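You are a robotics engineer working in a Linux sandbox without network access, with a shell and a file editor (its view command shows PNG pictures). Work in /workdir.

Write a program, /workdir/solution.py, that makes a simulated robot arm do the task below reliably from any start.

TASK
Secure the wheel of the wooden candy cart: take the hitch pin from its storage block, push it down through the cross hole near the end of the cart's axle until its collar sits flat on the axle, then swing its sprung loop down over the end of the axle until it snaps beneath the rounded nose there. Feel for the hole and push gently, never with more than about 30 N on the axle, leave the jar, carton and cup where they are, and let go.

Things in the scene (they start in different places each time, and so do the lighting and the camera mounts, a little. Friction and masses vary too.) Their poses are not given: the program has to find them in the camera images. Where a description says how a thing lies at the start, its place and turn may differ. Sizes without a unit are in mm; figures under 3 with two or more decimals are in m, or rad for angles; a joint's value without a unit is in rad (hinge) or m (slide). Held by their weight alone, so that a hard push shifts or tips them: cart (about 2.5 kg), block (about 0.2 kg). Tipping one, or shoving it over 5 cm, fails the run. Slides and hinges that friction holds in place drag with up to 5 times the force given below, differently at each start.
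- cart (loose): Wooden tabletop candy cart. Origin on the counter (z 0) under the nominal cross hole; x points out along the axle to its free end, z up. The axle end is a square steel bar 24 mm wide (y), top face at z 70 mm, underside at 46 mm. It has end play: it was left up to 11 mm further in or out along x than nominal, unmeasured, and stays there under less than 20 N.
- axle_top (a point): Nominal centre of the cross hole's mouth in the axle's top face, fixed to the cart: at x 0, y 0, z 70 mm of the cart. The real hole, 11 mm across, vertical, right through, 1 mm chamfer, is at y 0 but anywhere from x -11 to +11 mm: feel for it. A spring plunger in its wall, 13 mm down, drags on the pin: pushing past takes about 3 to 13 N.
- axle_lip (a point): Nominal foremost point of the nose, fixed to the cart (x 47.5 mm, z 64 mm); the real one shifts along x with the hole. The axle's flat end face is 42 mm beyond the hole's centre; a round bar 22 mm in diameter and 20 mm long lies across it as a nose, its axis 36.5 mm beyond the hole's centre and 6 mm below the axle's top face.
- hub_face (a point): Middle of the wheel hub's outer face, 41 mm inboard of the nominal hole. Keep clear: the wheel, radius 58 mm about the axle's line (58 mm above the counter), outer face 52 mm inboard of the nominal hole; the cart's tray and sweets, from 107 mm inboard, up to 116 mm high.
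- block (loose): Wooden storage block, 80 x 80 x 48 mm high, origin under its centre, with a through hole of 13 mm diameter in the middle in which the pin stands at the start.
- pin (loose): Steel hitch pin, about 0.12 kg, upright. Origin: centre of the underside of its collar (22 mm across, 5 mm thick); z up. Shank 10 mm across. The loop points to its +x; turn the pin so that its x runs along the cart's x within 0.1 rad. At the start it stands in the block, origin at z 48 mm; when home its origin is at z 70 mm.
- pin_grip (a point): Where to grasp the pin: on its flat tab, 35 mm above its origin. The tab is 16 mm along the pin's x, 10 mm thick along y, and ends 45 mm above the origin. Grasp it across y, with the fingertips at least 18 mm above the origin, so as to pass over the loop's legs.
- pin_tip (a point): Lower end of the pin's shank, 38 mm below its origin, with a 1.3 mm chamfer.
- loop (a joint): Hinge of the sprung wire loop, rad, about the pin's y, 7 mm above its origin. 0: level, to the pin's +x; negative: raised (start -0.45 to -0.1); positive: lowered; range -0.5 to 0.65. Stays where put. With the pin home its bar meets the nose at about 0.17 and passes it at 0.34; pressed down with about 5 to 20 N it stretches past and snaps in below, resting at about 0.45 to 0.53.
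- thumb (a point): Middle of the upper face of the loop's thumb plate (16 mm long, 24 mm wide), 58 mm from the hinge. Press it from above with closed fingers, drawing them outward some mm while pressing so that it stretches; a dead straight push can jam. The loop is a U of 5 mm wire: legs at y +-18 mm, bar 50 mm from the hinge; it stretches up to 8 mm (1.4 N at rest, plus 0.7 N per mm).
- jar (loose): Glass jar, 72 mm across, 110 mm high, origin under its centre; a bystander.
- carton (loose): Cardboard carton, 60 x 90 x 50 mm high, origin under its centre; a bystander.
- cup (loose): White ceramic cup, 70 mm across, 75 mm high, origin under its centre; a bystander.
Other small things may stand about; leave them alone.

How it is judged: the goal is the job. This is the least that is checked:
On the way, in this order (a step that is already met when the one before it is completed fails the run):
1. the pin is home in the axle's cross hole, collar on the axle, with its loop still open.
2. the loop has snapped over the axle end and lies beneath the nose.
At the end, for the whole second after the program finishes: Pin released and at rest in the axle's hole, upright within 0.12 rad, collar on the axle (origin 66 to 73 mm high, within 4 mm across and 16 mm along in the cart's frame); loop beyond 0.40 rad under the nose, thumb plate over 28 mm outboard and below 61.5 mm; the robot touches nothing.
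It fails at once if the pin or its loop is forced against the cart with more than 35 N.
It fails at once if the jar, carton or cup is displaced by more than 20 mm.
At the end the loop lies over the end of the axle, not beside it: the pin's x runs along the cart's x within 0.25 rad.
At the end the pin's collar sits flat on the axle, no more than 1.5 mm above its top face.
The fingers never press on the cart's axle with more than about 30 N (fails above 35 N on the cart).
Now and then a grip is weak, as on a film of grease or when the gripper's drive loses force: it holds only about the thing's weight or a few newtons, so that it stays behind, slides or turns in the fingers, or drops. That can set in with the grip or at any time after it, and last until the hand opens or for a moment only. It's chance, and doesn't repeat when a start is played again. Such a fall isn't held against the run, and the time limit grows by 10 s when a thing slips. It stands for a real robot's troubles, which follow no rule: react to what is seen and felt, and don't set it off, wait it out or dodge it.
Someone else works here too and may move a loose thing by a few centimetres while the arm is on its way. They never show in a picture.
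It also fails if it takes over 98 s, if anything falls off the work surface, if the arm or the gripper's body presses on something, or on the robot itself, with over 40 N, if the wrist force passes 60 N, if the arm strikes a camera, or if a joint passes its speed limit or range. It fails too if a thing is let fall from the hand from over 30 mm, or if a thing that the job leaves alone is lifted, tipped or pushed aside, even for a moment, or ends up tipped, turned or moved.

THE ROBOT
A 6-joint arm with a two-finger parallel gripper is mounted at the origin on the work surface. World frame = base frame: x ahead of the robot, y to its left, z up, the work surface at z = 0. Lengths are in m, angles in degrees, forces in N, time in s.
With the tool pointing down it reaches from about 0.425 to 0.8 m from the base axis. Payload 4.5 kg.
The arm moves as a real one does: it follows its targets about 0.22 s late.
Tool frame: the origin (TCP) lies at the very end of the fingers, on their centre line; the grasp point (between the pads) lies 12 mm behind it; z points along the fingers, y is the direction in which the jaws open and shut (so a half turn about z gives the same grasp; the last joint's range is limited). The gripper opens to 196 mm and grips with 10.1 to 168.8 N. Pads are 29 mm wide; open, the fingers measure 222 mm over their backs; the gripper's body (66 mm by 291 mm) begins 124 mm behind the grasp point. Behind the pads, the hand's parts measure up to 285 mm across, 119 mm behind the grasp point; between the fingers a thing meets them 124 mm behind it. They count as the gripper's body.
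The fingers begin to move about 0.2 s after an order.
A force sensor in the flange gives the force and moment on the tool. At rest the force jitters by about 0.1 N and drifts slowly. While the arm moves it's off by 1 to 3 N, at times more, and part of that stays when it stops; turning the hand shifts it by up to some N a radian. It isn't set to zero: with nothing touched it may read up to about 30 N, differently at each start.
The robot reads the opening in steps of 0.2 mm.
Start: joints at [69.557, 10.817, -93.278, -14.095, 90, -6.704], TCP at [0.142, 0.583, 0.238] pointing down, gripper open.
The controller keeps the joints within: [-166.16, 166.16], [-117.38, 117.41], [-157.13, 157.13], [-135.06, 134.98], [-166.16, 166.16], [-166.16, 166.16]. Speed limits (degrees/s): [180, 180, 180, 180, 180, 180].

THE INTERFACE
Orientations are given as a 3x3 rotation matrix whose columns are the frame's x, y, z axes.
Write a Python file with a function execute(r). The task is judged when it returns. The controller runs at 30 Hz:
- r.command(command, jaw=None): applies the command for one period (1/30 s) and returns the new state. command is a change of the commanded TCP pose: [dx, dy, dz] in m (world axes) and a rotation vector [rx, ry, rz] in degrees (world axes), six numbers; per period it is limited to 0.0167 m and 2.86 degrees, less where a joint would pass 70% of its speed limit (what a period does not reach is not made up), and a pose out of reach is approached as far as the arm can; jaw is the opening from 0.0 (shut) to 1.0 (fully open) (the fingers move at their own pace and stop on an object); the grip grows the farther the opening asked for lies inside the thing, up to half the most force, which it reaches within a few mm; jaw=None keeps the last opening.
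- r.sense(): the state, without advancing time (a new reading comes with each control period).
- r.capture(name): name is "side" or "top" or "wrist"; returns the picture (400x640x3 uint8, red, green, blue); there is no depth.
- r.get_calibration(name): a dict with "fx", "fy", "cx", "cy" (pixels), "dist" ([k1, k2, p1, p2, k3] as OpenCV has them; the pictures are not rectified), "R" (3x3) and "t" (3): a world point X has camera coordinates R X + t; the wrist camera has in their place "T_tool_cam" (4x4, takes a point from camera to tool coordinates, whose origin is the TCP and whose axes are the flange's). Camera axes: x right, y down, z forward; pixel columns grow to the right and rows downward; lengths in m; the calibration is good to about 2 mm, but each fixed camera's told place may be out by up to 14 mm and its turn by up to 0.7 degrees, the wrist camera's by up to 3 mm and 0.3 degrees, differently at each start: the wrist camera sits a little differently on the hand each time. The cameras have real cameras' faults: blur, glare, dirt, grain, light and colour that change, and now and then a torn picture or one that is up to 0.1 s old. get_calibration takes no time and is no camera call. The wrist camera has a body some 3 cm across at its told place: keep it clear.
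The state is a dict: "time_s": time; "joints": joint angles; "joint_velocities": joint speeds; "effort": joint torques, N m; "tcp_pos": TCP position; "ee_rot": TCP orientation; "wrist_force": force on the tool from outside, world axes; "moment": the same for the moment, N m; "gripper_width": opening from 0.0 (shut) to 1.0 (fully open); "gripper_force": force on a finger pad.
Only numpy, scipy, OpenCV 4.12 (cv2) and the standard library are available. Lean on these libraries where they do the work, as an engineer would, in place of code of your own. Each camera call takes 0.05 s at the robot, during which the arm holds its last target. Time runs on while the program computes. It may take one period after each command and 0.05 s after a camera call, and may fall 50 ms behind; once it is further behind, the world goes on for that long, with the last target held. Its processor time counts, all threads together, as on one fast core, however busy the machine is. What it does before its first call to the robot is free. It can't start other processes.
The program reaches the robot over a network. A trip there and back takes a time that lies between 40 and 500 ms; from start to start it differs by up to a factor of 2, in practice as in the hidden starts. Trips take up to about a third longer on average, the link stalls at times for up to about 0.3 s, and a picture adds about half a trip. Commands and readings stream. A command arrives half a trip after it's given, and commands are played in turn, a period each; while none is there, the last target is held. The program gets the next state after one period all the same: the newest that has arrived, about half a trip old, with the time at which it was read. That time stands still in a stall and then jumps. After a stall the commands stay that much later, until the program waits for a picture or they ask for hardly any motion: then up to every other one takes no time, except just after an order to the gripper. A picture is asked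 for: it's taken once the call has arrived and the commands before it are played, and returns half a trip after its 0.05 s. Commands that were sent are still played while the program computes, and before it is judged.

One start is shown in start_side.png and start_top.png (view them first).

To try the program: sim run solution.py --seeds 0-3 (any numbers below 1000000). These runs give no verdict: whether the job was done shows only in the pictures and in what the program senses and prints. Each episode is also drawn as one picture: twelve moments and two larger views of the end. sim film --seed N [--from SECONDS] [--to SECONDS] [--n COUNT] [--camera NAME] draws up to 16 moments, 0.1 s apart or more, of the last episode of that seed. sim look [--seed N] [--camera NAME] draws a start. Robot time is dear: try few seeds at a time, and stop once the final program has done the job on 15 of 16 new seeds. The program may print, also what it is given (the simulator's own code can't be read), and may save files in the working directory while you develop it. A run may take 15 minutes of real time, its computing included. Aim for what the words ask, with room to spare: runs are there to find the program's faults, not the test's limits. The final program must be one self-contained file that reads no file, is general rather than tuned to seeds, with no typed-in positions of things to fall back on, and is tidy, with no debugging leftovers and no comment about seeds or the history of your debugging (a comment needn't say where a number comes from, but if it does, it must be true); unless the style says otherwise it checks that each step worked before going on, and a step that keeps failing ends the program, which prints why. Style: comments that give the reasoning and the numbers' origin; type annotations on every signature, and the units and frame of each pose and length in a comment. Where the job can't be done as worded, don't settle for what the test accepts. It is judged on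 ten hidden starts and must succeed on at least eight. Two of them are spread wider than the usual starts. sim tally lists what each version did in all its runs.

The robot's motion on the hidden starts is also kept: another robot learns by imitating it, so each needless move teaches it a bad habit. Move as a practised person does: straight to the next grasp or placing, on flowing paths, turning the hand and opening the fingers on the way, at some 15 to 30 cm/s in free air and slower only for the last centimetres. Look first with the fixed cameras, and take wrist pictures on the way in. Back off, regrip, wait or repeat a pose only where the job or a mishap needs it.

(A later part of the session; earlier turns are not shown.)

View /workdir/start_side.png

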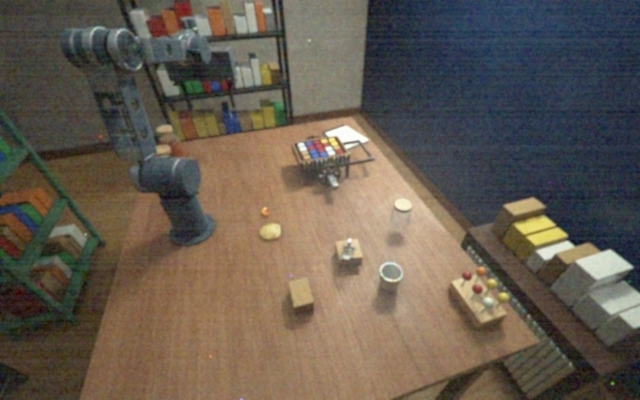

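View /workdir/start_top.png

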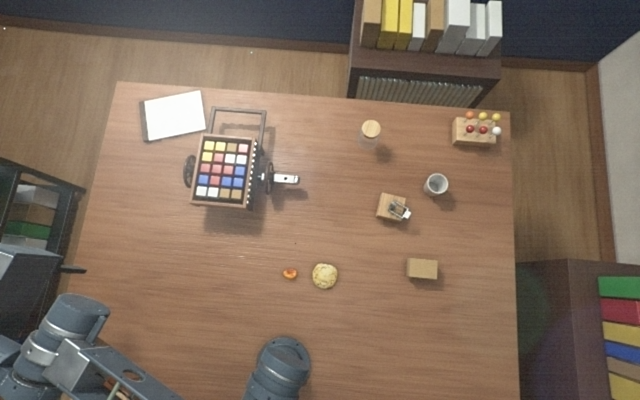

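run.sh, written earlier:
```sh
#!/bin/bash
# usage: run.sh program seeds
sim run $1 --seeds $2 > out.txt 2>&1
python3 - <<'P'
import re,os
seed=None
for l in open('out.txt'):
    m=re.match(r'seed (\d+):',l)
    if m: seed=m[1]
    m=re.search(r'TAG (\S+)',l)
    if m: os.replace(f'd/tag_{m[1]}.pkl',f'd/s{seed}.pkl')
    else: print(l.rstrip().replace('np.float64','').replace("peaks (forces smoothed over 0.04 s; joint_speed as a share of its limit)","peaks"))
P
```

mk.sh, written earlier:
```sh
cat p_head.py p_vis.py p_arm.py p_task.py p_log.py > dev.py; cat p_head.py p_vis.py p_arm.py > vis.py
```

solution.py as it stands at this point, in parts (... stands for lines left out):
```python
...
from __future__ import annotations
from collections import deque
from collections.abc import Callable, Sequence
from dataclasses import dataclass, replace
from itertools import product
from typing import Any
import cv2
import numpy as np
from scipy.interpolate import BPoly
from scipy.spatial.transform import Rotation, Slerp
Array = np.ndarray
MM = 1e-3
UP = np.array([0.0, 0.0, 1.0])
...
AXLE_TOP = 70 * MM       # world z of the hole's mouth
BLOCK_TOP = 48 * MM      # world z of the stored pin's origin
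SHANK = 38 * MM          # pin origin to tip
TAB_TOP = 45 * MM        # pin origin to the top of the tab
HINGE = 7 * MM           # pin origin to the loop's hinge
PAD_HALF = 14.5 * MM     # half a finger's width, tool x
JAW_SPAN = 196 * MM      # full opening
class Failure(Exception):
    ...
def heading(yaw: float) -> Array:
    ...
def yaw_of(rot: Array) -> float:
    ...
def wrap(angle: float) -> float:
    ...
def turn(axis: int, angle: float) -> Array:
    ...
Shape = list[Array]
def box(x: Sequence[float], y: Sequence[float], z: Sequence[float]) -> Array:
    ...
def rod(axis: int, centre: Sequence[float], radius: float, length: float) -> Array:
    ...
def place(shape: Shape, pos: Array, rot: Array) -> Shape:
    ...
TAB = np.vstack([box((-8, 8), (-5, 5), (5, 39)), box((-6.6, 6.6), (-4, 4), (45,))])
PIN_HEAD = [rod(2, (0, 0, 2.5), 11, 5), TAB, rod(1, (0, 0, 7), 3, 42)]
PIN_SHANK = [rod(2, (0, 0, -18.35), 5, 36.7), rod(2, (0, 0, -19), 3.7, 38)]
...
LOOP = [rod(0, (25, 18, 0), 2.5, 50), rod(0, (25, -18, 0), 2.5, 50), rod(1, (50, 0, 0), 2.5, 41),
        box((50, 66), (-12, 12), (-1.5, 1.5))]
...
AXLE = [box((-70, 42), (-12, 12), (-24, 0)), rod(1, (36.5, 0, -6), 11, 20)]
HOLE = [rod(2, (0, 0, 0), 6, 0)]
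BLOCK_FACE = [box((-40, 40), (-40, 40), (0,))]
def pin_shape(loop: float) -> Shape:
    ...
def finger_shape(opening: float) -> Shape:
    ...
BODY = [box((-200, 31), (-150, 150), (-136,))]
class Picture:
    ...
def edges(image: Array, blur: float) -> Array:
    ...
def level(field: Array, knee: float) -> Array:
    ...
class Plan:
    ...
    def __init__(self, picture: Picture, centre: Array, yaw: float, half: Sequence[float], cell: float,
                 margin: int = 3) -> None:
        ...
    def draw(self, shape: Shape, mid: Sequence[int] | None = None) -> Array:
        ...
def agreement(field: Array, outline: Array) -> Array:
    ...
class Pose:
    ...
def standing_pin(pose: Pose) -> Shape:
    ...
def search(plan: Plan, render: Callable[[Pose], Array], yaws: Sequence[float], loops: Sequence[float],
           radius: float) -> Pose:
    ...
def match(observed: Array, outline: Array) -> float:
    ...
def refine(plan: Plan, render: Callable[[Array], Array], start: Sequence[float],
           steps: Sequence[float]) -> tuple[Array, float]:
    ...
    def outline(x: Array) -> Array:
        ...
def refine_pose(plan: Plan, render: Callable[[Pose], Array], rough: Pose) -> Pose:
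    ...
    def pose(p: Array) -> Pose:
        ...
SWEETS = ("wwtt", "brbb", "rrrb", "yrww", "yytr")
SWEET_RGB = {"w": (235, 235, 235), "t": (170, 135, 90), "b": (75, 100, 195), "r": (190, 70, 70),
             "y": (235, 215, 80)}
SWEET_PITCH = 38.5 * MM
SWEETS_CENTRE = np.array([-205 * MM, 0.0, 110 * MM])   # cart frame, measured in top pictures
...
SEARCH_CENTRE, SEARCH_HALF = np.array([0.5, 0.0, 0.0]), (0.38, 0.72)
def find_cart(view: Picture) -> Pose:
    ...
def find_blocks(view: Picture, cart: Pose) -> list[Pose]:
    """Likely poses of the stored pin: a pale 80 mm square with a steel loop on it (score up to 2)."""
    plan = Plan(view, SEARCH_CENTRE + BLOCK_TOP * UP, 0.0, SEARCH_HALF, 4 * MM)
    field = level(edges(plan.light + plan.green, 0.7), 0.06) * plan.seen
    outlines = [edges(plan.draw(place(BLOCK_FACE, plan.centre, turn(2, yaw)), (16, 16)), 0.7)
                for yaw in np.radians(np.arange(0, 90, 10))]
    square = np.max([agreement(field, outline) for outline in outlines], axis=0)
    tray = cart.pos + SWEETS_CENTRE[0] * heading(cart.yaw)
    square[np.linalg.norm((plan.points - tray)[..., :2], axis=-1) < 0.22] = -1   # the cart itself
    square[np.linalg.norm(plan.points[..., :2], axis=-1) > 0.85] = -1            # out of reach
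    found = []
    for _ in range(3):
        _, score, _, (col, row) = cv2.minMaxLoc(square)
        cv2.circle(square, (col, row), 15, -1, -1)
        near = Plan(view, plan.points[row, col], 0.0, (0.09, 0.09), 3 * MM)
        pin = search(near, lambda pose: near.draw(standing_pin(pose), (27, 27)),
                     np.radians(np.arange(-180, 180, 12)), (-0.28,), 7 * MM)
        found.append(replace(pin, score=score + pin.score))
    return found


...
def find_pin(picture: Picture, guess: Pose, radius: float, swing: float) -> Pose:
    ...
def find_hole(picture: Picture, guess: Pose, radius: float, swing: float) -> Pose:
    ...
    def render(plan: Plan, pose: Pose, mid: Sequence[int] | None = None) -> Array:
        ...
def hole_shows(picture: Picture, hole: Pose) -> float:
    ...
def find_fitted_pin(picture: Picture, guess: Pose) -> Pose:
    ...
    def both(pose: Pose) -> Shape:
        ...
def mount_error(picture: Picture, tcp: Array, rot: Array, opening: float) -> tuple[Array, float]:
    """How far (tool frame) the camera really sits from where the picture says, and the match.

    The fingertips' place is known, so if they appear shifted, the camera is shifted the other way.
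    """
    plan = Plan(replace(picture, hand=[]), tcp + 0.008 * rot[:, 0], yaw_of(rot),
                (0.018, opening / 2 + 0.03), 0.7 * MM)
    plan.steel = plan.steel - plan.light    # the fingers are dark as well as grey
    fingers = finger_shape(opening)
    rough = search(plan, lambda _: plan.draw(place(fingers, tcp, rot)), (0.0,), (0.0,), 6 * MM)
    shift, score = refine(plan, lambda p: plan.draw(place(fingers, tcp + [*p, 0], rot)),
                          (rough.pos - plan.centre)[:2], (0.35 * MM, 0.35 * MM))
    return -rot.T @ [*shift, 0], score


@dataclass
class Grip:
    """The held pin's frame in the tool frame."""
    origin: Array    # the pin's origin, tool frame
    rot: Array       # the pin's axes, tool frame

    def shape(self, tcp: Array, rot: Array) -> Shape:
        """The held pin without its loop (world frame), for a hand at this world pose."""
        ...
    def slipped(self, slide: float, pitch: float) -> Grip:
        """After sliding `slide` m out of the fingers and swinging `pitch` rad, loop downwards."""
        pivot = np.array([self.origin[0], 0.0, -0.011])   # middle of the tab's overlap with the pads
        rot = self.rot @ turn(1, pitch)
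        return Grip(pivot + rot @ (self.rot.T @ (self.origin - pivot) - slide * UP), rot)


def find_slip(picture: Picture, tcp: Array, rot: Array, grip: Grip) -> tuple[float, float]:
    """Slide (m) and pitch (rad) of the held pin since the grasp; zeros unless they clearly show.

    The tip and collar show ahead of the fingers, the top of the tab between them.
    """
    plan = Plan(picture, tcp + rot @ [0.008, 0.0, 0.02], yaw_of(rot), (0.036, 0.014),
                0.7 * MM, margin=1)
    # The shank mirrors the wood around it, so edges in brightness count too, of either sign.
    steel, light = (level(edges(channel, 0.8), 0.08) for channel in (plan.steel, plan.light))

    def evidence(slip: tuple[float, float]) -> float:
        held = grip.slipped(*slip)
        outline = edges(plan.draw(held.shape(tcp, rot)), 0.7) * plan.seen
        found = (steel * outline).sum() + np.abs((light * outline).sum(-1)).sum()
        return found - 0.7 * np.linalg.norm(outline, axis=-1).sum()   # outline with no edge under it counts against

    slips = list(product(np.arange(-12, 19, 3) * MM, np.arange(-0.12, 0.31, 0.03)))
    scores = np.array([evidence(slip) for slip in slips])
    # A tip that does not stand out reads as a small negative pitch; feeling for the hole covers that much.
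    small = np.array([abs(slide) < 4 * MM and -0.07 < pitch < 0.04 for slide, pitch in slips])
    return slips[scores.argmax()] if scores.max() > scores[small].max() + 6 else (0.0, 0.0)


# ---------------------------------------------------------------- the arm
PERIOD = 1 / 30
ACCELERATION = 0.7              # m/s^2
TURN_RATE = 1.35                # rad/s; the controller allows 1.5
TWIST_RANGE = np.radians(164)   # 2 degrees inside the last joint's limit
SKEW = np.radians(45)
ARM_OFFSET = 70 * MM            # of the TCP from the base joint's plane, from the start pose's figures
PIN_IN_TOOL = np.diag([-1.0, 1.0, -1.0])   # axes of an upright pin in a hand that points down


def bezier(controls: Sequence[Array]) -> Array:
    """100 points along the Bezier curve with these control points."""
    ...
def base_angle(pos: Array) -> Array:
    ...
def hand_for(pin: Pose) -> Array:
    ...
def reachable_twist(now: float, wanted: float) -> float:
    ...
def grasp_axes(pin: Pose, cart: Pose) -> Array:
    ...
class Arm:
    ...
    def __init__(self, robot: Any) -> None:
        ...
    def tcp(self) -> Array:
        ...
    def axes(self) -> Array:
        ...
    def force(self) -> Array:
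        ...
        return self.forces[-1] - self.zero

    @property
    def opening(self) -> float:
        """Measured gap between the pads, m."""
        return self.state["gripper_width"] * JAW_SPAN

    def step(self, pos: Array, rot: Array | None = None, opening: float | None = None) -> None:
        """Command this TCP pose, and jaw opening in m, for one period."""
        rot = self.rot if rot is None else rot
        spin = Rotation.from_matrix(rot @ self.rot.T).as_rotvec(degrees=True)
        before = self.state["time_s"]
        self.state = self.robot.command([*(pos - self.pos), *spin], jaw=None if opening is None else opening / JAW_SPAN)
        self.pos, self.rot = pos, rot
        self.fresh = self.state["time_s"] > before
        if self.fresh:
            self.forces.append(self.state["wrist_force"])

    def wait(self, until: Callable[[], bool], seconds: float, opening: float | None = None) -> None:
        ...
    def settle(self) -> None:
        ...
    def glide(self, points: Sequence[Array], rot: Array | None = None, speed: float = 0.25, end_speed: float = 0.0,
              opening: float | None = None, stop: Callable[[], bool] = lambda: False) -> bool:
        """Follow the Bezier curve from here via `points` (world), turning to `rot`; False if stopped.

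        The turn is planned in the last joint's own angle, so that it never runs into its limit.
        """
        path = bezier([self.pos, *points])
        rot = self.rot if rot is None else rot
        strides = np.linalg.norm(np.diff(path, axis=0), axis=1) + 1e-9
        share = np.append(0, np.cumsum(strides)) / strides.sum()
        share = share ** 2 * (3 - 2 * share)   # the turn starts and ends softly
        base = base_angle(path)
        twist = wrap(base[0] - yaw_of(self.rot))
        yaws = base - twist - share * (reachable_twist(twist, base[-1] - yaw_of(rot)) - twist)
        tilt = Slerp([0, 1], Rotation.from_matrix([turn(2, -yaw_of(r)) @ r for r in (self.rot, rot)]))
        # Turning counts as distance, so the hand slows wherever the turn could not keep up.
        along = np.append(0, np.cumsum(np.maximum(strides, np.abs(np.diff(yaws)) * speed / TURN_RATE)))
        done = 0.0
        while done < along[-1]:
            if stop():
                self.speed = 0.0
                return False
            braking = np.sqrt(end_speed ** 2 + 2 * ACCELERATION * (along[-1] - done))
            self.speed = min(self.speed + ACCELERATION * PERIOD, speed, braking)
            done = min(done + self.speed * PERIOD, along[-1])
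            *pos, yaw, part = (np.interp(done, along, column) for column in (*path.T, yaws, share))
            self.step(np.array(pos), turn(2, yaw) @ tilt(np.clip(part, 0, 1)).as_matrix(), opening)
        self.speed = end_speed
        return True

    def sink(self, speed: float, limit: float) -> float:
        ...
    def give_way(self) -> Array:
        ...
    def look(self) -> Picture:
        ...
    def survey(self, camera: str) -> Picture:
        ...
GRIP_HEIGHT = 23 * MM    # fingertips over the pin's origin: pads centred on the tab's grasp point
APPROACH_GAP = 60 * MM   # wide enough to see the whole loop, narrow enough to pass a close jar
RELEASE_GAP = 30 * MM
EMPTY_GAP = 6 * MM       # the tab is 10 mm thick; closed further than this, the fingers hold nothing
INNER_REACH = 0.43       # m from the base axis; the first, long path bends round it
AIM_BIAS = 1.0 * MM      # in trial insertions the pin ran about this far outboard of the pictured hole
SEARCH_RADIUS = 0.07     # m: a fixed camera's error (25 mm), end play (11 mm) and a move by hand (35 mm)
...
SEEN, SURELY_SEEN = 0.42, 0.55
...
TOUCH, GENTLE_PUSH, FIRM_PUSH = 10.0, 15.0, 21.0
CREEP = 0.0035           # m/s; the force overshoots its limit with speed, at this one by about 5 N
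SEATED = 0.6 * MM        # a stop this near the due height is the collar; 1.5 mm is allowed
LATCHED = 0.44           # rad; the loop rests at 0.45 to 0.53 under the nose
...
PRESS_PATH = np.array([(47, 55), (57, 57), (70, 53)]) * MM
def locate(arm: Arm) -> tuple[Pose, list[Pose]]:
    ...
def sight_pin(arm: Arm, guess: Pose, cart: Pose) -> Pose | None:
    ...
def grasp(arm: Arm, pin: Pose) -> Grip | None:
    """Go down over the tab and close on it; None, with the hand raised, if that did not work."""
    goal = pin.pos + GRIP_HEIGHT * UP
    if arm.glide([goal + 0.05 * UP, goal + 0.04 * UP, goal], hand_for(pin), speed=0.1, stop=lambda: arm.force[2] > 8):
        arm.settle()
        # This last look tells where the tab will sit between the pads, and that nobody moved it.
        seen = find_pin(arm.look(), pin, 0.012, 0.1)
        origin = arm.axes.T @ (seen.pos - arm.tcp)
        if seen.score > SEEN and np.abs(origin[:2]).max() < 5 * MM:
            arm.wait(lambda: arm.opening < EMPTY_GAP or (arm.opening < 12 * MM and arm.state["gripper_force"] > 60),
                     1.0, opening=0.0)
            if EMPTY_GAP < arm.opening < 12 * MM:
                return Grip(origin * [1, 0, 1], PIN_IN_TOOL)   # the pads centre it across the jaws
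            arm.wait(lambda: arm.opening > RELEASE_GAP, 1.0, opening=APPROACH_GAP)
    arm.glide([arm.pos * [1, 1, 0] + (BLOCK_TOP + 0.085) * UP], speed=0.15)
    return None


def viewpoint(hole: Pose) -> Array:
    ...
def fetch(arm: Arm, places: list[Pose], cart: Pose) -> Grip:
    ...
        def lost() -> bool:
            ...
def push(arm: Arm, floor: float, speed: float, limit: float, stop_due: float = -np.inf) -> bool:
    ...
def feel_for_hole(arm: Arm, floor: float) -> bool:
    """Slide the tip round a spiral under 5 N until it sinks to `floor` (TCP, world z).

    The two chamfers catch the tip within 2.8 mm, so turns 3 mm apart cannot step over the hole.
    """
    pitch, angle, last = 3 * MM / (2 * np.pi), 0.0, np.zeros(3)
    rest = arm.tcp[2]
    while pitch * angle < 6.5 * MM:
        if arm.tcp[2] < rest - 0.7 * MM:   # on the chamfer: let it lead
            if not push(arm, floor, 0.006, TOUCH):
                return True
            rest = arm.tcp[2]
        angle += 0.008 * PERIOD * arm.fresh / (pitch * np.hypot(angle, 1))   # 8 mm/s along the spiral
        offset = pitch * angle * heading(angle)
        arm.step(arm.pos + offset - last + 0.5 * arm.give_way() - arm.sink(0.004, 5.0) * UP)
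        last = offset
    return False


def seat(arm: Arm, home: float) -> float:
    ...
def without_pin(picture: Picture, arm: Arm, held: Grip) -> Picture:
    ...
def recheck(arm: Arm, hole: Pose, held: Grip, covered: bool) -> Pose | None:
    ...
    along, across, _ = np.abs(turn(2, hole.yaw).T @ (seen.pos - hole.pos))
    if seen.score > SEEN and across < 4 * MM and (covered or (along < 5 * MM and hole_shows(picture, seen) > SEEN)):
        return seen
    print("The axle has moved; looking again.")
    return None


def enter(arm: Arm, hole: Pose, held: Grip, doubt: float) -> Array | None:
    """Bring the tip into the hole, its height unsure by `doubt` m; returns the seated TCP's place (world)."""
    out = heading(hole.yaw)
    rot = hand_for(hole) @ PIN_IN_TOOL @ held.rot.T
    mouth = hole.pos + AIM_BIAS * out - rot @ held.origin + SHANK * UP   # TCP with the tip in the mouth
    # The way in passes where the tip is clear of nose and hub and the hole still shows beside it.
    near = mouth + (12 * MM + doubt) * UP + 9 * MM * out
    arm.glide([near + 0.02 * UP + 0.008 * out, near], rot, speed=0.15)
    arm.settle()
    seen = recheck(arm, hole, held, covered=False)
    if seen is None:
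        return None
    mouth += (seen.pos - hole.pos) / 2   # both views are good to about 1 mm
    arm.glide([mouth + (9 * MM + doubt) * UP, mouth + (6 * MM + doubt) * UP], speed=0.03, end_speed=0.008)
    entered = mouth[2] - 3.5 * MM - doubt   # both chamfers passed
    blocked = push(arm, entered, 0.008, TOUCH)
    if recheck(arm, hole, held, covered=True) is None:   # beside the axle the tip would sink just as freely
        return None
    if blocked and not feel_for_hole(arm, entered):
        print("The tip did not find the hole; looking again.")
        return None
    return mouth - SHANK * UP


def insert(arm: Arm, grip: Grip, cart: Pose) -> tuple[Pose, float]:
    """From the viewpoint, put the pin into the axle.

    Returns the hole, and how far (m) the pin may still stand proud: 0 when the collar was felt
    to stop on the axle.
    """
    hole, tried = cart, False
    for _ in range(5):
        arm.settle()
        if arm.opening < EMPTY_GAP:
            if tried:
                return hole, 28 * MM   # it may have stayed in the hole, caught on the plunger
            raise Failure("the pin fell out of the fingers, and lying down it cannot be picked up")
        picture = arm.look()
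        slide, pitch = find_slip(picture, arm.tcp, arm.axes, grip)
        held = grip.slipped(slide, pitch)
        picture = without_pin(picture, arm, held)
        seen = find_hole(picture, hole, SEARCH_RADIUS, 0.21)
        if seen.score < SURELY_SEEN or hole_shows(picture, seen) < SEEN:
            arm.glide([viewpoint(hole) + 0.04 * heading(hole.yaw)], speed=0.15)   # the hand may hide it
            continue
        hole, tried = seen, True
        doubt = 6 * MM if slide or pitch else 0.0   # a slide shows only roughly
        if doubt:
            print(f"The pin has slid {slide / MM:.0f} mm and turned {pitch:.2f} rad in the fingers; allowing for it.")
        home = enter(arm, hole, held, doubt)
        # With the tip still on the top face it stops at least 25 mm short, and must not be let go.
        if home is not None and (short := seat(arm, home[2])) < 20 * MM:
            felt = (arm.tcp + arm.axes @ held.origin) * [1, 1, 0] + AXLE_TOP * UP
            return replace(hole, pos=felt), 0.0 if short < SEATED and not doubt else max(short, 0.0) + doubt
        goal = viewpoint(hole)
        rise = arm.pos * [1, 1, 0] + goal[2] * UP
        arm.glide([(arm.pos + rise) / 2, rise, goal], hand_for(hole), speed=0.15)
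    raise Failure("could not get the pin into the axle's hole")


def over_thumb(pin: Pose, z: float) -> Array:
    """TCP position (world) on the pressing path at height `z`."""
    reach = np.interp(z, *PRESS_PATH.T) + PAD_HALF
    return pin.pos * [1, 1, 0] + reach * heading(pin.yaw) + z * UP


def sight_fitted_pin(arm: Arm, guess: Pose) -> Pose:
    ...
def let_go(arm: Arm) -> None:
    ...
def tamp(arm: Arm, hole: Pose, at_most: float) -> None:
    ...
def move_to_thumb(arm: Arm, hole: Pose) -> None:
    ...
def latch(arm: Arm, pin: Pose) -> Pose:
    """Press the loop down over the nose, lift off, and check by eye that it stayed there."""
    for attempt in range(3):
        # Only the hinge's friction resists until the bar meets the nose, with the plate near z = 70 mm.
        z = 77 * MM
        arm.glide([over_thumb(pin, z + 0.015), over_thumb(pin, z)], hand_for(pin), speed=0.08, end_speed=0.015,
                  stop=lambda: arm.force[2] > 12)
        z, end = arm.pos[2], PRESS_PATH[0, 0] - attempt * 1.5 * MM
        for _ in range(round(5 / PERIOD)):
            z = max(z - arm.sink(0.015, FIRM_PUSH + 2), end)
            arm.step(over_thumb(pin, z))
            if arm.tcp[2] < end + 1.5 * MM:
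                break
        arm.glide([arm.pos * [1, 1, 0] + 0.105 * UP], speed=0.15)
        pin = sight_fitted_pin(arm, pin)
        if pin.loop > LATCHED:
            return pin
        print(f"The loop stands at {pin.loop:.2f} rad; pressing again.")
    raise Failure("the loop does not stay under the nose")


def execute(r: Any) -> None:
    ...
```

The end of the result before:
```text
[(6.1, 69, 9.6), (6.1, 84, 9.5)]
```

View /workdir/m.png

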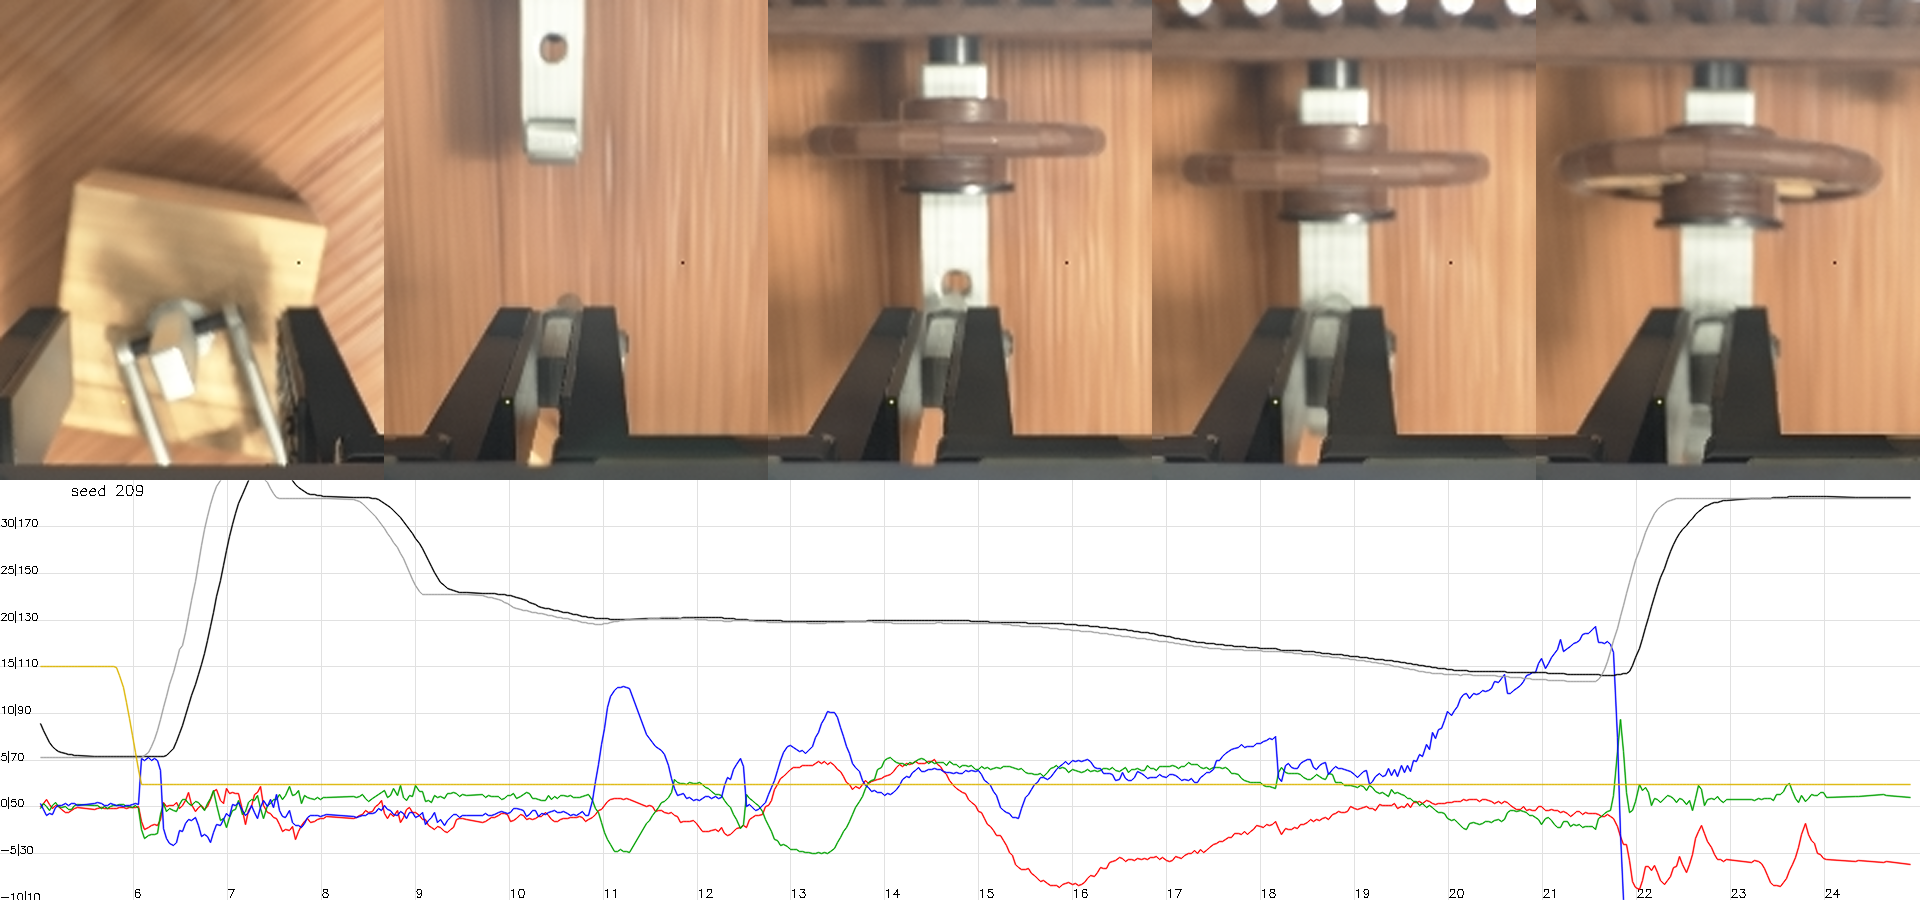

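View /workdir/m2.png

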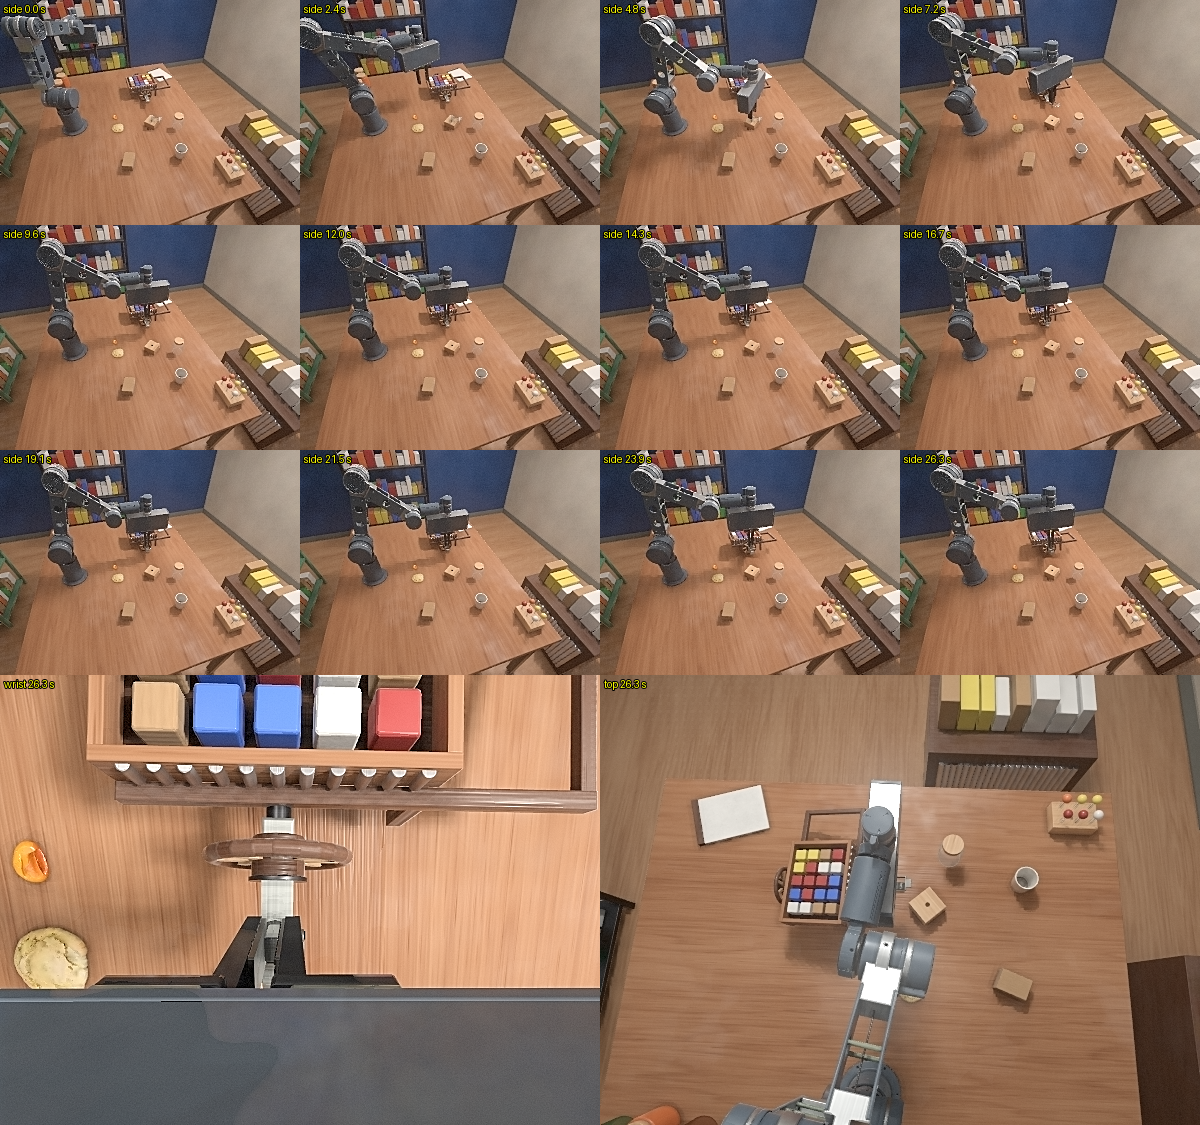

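```bash
cd /workdir; python3 - <<'E'
def rep(a,b):
    global s
    assert s.count(a)==1,a
    s=s.replace(a,b)
s=open('p_vis.py').read()
rep("np.arange(-180, 180, 12)","np.arange(-180, 180, 8)")
rep("    rot: Array       # the pin's axes, tool frame\n","    rot: Array       # the pin's axes, tool frame\n    skewed: bool = False   # the pads had to turn it, which can shift it some mm along them\n    doubt: float = 0.0     # m, how unsure its height is\n")
rep("        return Grip(pivot + rot @ (self.rot.T @ (self.origin - pivot) - slide * UP), rot)\n","        origin = pivot + rot @ (self.rot.T @ (self.origin - pivot) - slide * UP)\n        return Grip(origin, rot, doubt=6 * MM)   # a slide shows only roughly\n")
a=s.index("def find_slip(")
s=s[:a]+'''def find_grip(picture: Picture, tcp: Array, rot: Array, grip: Grip) -> Grip:
    """How the pin sits in the fingers now: as it was grasped, unless a slip clearly shows.

    The tip and collar show ahead of the fingers, the top of the tab between them.
    """
    plan = Plan(picture, tcp + rot @ [0.008, 0.0, 0.02], yaw_of(rot), (0.036, 0.014), 0.7 * MM, margin=1)
    # The shank mirrors the wood around it, so edges in brightness count too, of either sign.
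    steel, light = (level(edges(channel, 0.8), 0.08) for channel in (plan.steel, plan.light))

    def evidence(held: Grip) -> float:
        outline = edges(plan.draw(held.shape(tcp, rot)), 0.7) * plan.seen
        found = (steel * outline).sum() + np.abs((light * outline).sum(-1)).sum()
        return found - 0.7 * np.linalg.norm(outline, axis=-1).sum()   # outline with no edge under it counts against

    if grip.skewed:
        grip = max((Grip(grip.origin + [dx, 0, 0], grip.rot) for dx in np.arange(-3, 3.1, 0.5) * MM), key=evidence)
    # Its weight can only draw the pin out and swing the loop down. Negative pitches are tried
    # because a tip that does not stand out looks like one, but they are not acted on.
    slips = list(product(np.arange(0, 19, 3) * MM, np.arange(-0.06, 0.31, 0.03)))
    scores = np.array([evidence(grip.slipped(*slip)) for slip in slips])
    slight = np.array([slide < 4 * MM and pitch < 0.04 for slide, pitch in slips])   # feeling covers these
    LOG('slip', grip.origin*1e3, slips[scores.argmax()], scores.max(), scores[slight].max())
    if scores.max() < scores[slight].max() + 6:
        return grip
    slide, pitch = slips[scores.argmax()]
    print(f"The pin has slid {slide / MM:.0f} mm and turned {max(pitch, 0):.2f} rad in the fingers; allowing for it.")
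    return grip.slipped(slide, max(pitch, 0.0))
'''
open('p_vis.py','w').write(s)

s=open('p_arm.py').read()
rep("SKEW = np.radians(45)","""# The pin turns freely in its block, so closing pads swing it into line. In trials they did so
# from 19 degrees and jammed from 22; the last joint's blind sector asks for 16 at most.
SKEW = np.radians(19)""")
rep('''    def step(self''','''    def turn_to(self, pos: Array, rot: Array) -> float:
        """How far (rad) the last joint has to go from the commanded pose to this one (world)."""
        twist = wrap(base_angle(self.pos) - yaw_of(self.rot))
        return reachable_twist(twist, base_angle(pos) - yaw_of(rot)) - twist

    def step(self''')
rep('''        twist = wrap(base[0] - yaw_of(self.rot))
        yaws = base - twist - share * (reachable_twist(twist, base[-1] - yaw_of(rot)) - twist)
''','''        yaws = yaw_of(self.rot) + base - base[0] - share * self.turn_to(path[-1], rot)
''')
open('p_arm.py','w').write(s)

s=open('p_task.py').read()
rep("    goal = pin.pos + GRIP_HEIGHT * UP\n","""    goal = pin.pos + GRIP_HEIGHT * UP
    if abs(arm.turn_to(goal, hand_for(pin))) > 1.0:   # too far to turn on the way down, beside the loop
        arm.glide([arm.pos], hand_for(pin))
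        arm.settle()
""")
rep("                return Grip(origin * [1, 0, 1], PIN_IN_TOOL)   # the pads centre it across the jaws",
"                skew = wrap(yaw_of(arm.axes) - yaw_of(hand_for(seen)))\n                return Grip(origin * [1, 0, 1], PIN_IN_TOOL, abs(skew) > 0.15)   # the pads centre it across the jaws")
rep("    rest = arm.tcp[2]\n    while pitch * angle < 6.5 * MM:\n        if arm.tcp[2] < rest - 0.7 * MM:   # on the chamfer: let it lead",
"    rest, deadline = arm.tcp[2], arm.state[\"time_s\"] + 10\n    while pitch * angle < 6.5 * MM and arm.state[\"time_s\"] < deadline:\n        if arm.tcp[2] < rest - 0.7 * MM or np.hypot(*arm.force[:2]) > 6:   # caught by the chamfer: let it lead")
rep("def enter(arm: Arm, hole: Pose, held: Grip, doubt: float)","def enter(arm: Arm, hole: Pose, held: Grip)")
rep('''"""Bring the tip into the hole, its height unsure by `doubt` m; returns the seated TCP's place (world)."""
    out = heading(hole.yaw)''','''"""Bring the tip into the hole; returns where the TCP will be (world) with the pin seated."""
    out, doubt = heading(hole.yaw), held.doubt''')
a=s.index("def insert("); b=s.index("def over_thumb")
s=s[:a]+'''def withdraw(arm: Arm, held: Grip) -> bool:
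    """Draw the tip slowly clear of the axle; False if the hole holds on, since pulling would lift the cart."""
    clear = AXLE_TOP + SHANK + held.origin[2] + held.doubt + 2 * MM
    if arm.pos[2] >= clear:
        return True
    return arm.glide([arm.pos * [1, 1, 0] + clear * UP], speed=0.008, end_speed=0.008, stop=lambda: arm.force[2] < -4)


def insert(arm: Arm, grip: Grip, cart: Pose) -> tuple[Pose, float]:
    """From the viewpoint, put the pin into the axle.

    Returns the hole, and how far (m) the pin may still stand proud: 0 when the collar was felt
    to stop on the axle. A pin that wedges on the way is left to be released, so that it
    straightens, and tamped.
    """
    hole, tried = cart, False
    for _ in range(5):
        arm.settle()
        if arm.opening < EMPTY_GAP:
            if tried:
                return hole, ON_PLUNGER   # it may have stayed in the hole
            raise Failure("the pin fell out of the fingers, and lying down it cannot be picked up")
        picture = arm.look()
        held = find_grip(picture, arm.tcp, arm.axes, grip)
        picture = without_pin(picture, arm, held)
        seen = find_hole(picture, hole, SEARCH_RADIUS, 0.21)
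        LOG('hole', seen, hole_shows(picture, seen))
        if seen.score < SURELY_SEEN or hole_shows(picture, seen) < SEEN:
            arm.glide([viewpoint(hole) + 0.04 * heading(hole.yaw)], speed=0.15)   # the hand may hide it
            continue
        hole, tried = seen, True
        home = enter(arm, hole, held)
        short = np.inf if home is None else seat(arm, home[2])
        # The fingertips cannot get below the hinge rod, 10 mm over the origin. So if they are
        # within a shank's length of the axle, the tip is at least that deep, whatever has slipped.
        if short < np.inf and arm.tcp[2] < AXLE_TOP + SHANK:
            LOG('err', turn(2,hole.yaw).T@(arm.tcp-home)*1e3)
            if short < SEATED and not held.doubt:
                return replace(hole, pos=(arm.tcp + arm.axes @ held.origin) * [1, 1, 0] + AXLE_TOP * UP), 0.0
            return hole, min(max(short, 0.0) + held.doubt, ON_PLUNGER)
        if not withdraw(arm, held):
            return hole, ON_PLUNGER
        goal = viewpoint(hole)
        rise = arm.pos * [1, 1, 0] + goal[2] * UP
        arm.glide([(arm.pos + rise) / 2, rise, goal], hand_for(hole), speed=0.15)
    raise Failure("could not get the pin into the axle's hole")


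'''+s[b:]
rep("LATCHED = ","ON_PLUNGER = 28 * MM     # how proud a pin stands at most when it rests on the plunger, 13 mm down\nLATCHED = ")
a=s.index("        z, end = arm.pos[2], PRESS_PATH"); b=s.index('        print(f"The loop stands')
s=s[:a]+'''        z, end, blocked = arm.pos[2], PRESS_PATH[0, 0] - attempt * 1.5 * MM, 0
        for _ in range(round(5 / PERIOD)):
            z = max(z - arm.sink(0.015, FIRM_PUSH + 2), end)
            arm.step(over_thumb(pin, z))
            blocked += arm.force[2] > FIRM_PUSH - 3
            if arm.tcp[2] < end + 1.5 * MM or blocked * PERIOD > 0.6:
                break
        LOG('press', arm.tcp[2], arm.force)
        arm.glide([arm.pos * [1, 1, 0] + 0.105 * UP], speed=0.15)
        pin = sight_fitted_pin(arm, pin)
        if pin.loop > LATCHED:
            return pin
        if blocked and pin.loop > 0.37:   # past the nose (0.34) only something underneath can stop the plate
            raise Failure(f"the loop is past the nose, but the block under its plate stops it at {pin.loop:.2f} rad")
'''+s[b:]
open('p_task.py','w').write(s)
E
sh mk.sh; awk 'length>120{print FILENAME": "FNR}' solution.py; grep -n DBG solution.py dev.py
./run.sh dev.py 202,206,208,209,407,214 | grep -vE "drawn|printed|mount|there| top | pin \[| hole "
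python3 - <<'E'
s=open('dev.py').read()
def mk(n,*R):
    t=s
    for a,b in R: assert t.count(a)==1,a; t=t.replace(a,b)
    open(n,'w').write(t)
mk('i_wedge.py',("        held = find_grip(picture, arm.tcp, arm.axes, grip)\n","        held = replace(grip.slipped(0,-.09),origin=grip.slipped(0,-.09).origin+[.005,0,0])\n"))
mk('i_miss.py',("mouth += (seen.pos - hole.pos) / 2","mouth += (seen.pos - hole.pos) / 2-(.013*out if len(REC[0].pics)<6 else 0)"))
mk('i_tilt.py',("goal + 0.04 * UP, goal], hand_for(pin),","goal + 0.04 * UP, goal+.002*heading(pin.yaw)], hand_for(pin)@turn(1,-.16),"),("Grip(origin * [1, 0, 1],","Grip(np.array([0,0,.0236]),"),("np.abs(origin[:2]).max() < 5 * MM","True"))
E
for p in "i_wedge.py 12" "i_miss.py 17" "i_tilt.py 26"; do echo == $p; ./run.sh $p | grep -vE "drawn|printed| top |mount|press |there| pin"'[ 2]'"*\["; done
```

```text
seed 202: ran (27.74 s, 0.16 s of it while the program computed)
  peaks: {'wrist_N': 22.85, 'joint_speed': 0.42}
    6.4 pin2 [458.1 -121.2 yaw -21.3 loop -0.13 sc 0.86] [-0.   0.  23.6]
    7.0 closed 9.462 skew 13.961 164.021 [ 0.4 -0.1 -0.6]
    12.3 slip [ 0.5  0.  23.6] (0.000 0.000) 53.652 53.652
    15.5 mouth False [-0.  -0.6  0.2] [ 0.1  0.1 -3.6]
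    The push ended at 21 N with the hand -0.7 mm from its due height.
    20.7 err [ 0.7  0.3 -0.7]
    22.4 fitted [439.0 8.7 yaw -65.6 loop -0.12 sc 0.94] [-0.4  0.7  0. ]
    25.2 press 0.048 [-0.6  0.1  1.1]
    26.4 fitted [438.9 8.6 yaw -65.2 loop 0.51 sc 0.88] [-0.1 -0.   0. ]
    Done: the pin is home, +0.01 rad off the axle's line, with its loop at 0.51 rad.
seed 206: ran (27.37 s, 0.26 s of it while the program computed)
  peaks: {'wrist_N': 21.28, 'joint_speed': 0.4}; upsets: ['cart was moved 22 mm at 9.3 s']
    6.0 pin2 [610.2 -261.0 yaw -29.0 loop -0.21 sc 0.87] [ 0.3 -0.4 23.7]
    6.5 closed 9.647 skew -16.244 -164.002 [1.  2.6 2. ]
    8.8 slip [ 0.8  0.  23.7] (0.003 -0.030) 57.341 57.341
    The axle has moved; looking again.
    11.6 slip [ 1.3  0.  23.7] (0.003 -0.060) 51.769 51.769
    15.1 mouth False [0.5 0.1 0. ] [ 0.1  0.2 -3.7]
    The push ended at 18 N with the hand -0.6 mm from its due height.
    20.3 err [ 0.1  0.8 -0.6]
    22.0 fitted [662.2 54.5 yaw -79.7 loop -0.28 sc 0.91] [-1.  1.  0.]
    24.8 press 0.048 [-0.2  0.7  2.3]
    26.0 fitted [662.2 53.7 yaw -79.7 loop 0.50 sc 0.85] [ 0.1 -0.8  0. ]
    Done: the pin is home, -0.01 rad off the axle's line, with its loop at 0.50 rad.
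seed 208: ran (31.07 s, 0.25 s of it while the program computed)
  peaks: {'wrist_N': 20.66, 'joint_speed': 0.42}
    6.6 pin2 [603.8 -159.4 yaw -11.7 loop -0.18 sc 0.90] [ 0.1 -0.2 23.6]
    7.2 closed 9.462 skew 6.475 164.015 [ 0.6 -0.4 -0.6]
    12.4 slip [ 0.1 -0.  23.6] (0.000 -0.030) 41.126 41.126
    15.8 mouth False [ 0.3 -0.4  0.4] [ 0.1  0.1 -3.6]
    The push ended at 18 N with the hand -10.7 mm from its due height.
    23.9 err [ -0.1   0.3 -10.7]
    25.6 fitted [622.5 20.5 yaw -72.1 loop -0.10 sc 0.93] [-0.2 -0.3  0. ]
    28.5 press 0.048 [0.2 0.7 1.6]
    29.7 fitted [622.3 20.5 yaw -71.5 loop 0.50 sc 0.88] [-0.2 -0.1  0. ]
    Done: the pin is home, +0.00 rad off the axle's line, with its loop at 0.50 rad.
seed 209: ran (27.21 s, 0.28 s of it while the program computed)
  peaks: {'wrist_N': 18.62, 'joint_speed': 0.41}
    6.4 pin2 [534.5 -144.5 yaw -19.9 loop -0.21 sc 0.88] [-0.6  0.6 23.7]
    7.0 closed 9.647 skew 13.406 164.014 [-0.4  0.7  0.4]
    11.8 slip [ 0.9  0.  23.7] (0.000 0.000) 64.809 64.809
    15.2 mouth False [-0.6 -0.3  0.1] [ 0.   0.1 -3.7]
    The push ended at 18 N with the hand -0.6 mm from its due height.
    20.3 err [ 0.7  0.6 -0.6]
    21.9 fitted [561.9 84.6 yaw -90.2 loop -0.21 sc 0.94] [-0.6  1.1  0. ]
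    24.7 press 0.048 [-0.3  0.1  0.9]
    25.9 fitted [561.8 84.7 yaw -90.3 loop 0.50 sc 0.89] [-0.1  0.1  0. ]
    Done: the pin is home, +0.01 rad off the axle's line, with its loop at 0.50 rad.
seed 407: ran (31.26 s, 0.34 s of it while the program computed)
  peaks: {'wrist_N': 18.48, 'joint_speed': 0.4}
    6.7 pin2 [357.8 -284.6 yaw -36.3 loop -0.25 sc 0.87] [-0.1  0.1 23.6]
    7.3 closed 9.647 skew 4.982 164.013 [-2.1 -0.7  1.4]
    The pin slipped out of the fingers; looking for it in the block.
    10.0 pin2 [357.0 -283.9 yaw -31.2 loop -0.26 sc 0.88] [ 0.2 -0.1 23.6]
    10.5 closed 9.647 skew 0.053 163.786 [0.2 0.1 0.7]
    15.9 slip [ 0.2 -0.  23.6] (0.003 -0.030) 53.941 53.941
    19.2 mouth False [-0.2  0.7  0.4] [ 0.   0.2 -3.7]
    The push ended at 18 N with the hand -0.5 mm from its due height.
    24.3 err [ 0.6  0.2 -0.5]
    25.9 fitted [560.6 -31.5 yaw -72.5 loop -0.21 sc 0.91] [-0.8  1.   0. ]
    28.7 press 0.048 [-0.4  0.   1.3]
    29.9 fitted [560.6 -32.1 yaw -72.2 loop 0.51 sc 0.87] [-0.1 -0.6  0. ]
    Done: the pin is home, -0.00 rad off the axle's line, with its loop at 0.51 rad.
seed 214: ran (24.41 s, 0.31 s of it while the program computed)
  peaks: {'wrist_N': 25.06, 'joint_speed': 0.41}; upsets: ['cart was moved 24 mm at 2.7 s']
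    5.7 pin2 [611.2 -110.4 yaw -106.1 loop -0.11 sc 0.68] [ 0.8 -0.6 23.6]
    6.3 closed 9.647 skew -0.049 -90.633 [ 0.7  0.  -3. ]
    8.3 slip [ 0.8 -0.  23.6] (0.000 -0.060) 23.374 23.374
    11.5 mouth False [ 0.4 -0.   0.5] [ 0.1  0.1 -3.7]
    The push ended at 18 N with the hand -0.7 mm from its due height.
    16.8 err [ 0.4  0.2 -0.7]
    18.5 fitted [569.0 -41.5 yaw -58.4 loop -0.27 sc 0.68] [-0.1 -0.3  0. ]
    21.8 press 0.052 [-6.1 -1.5 24.7]
    23.1 fitted [568.7 -41.5 yaw -58.3 loop 0.40 sc 0.86] [-0.3 -0.   0. ]
    Stopped: the loop is past the nose, but the block under its plate stops it at 0.40 rad.
6 run
== i_wedge.py 12
seed 12: ran (41.7 s, 0.17 s of it while the program computed)
  peaks: {'wrist_N': 24.66, 'joint_speed': 0.3}
    6.1 closed 9.647 skew 0.093 -115.352 [-0.4  2.4  2.2]
    8.3 hole [570.5 42.5 yaw -85.0 loop 0.00 sc 0.93] 0.929
    11.8 mouth True [-5.9 -0.6 13.5] [1.  0.1 1. ]
    The push ended at 21 N with the hand +23.8 mm from its due height.
    35.1 tamp -0.074 [-6.4 -0.9 23.2]
    36.4 fitted [565.2 41.9 yaw -86.1 loop -0.15 sc 0.94] [-5.3 -0.6  0. ]
    40.4 fitted [565.4 42.2 yaw -86.3 loop 0.47 sc 0.94] [0.3 0.3 0. ]
    Done: the pin is home, -0.02 rad off the axle's line, with its loop at 0.47 rad.
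1 run
== i_miss.py 17
seed 17: ran (37.31 s, 0.27 s of it while the program computed)
  peaks: {'wrist_N': 19.06, 'joint_speed': 0.38}
    6.3 closed 9.462 skew -0.560 -159.801 [0.2 0.5 0. ]
    8.5 slip [ 0.2 -0.  23.7] (0.000 0.000) 44.660 44.660
    8.5 hole [596.5 -17.9 yaw -77.8 loop 0.00 sc 0.88] 0.878
    12.0 mouth True [-7.4  0.6 16.4] [ 1.  -0.  -0.9]
    The tip did not find the hole; looking again.
    21.8 slip [ 0.2 -0.  23.7] (0.000 0.000) 43.529 43.529
    21.9 hole [596.5 -18.9 yaw -77.7 loop 0.00 sc 0.88] 0.899
    25.1 mouth False [0.5 0.8 0.3] [ 0.   0.1 -3.7]
    The push ended at 18 N with the hand -0.7 mm from its due height.
    30.3 err [ 0.5  0.1 -0.7]
    31.9 fitted [596.4 -19.5 yaw -78.0 loop -0.21 sc 0.94] [-0.5  0.8  0. ]
    35.9 fitted [596.3 -19.7 yaw -78.0 loop 0.50 sc 0.86] [-0.1 -0.2  0. ]
    Done: the pin is home, -0.00 rad off the axle's line, with its loop at 0.50 rad.
1 run
== i_tilt.py 26
seed 26: ran (29.43 s, 0.27 s of it while the program computed)
  peaks: {'wrist_N': 24.28, 'joint_speed': 0.28}
    6.2 closed 9.647 skew -0.142 -80.798 [-1.5  0.3  2.7]
    8.5 slip [ 0.   0.  23.6] (0.000 0.150) 77.050 22.883
    The pin has slid 0 mm and turned 0.15 rad in the fingers; allowing for it.
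    8.6 hole [431.7 78.5 yaw -65.0 loop 0.00 sc 0.83] 0.900
    13.2 mouth False [ 0.7 -1.3  1.2] [ 0.1 -0.1 -9.6]
    The push ended at 17 N with the hand -0.7 mm from its due height.
    17.7 err [ 1.3  0.4 -0.7]
    22.8 tamp -0.230 [-6.6 -0.9 23. ]
    24.1 fitted [432.3 77.8 yaw -65.3 loop -0.07 sc 0.86] [ 0.6 -0.7  0. ]
    28.1 fitted [432.2 77.8 yaw -65.4 loop 0.49 sc 0.84] [-0.1  0.1  0. ]
    Done: the pin is home, -0.01 rad off the axle's line, with its loop at 0.49 rad.
1 run
```

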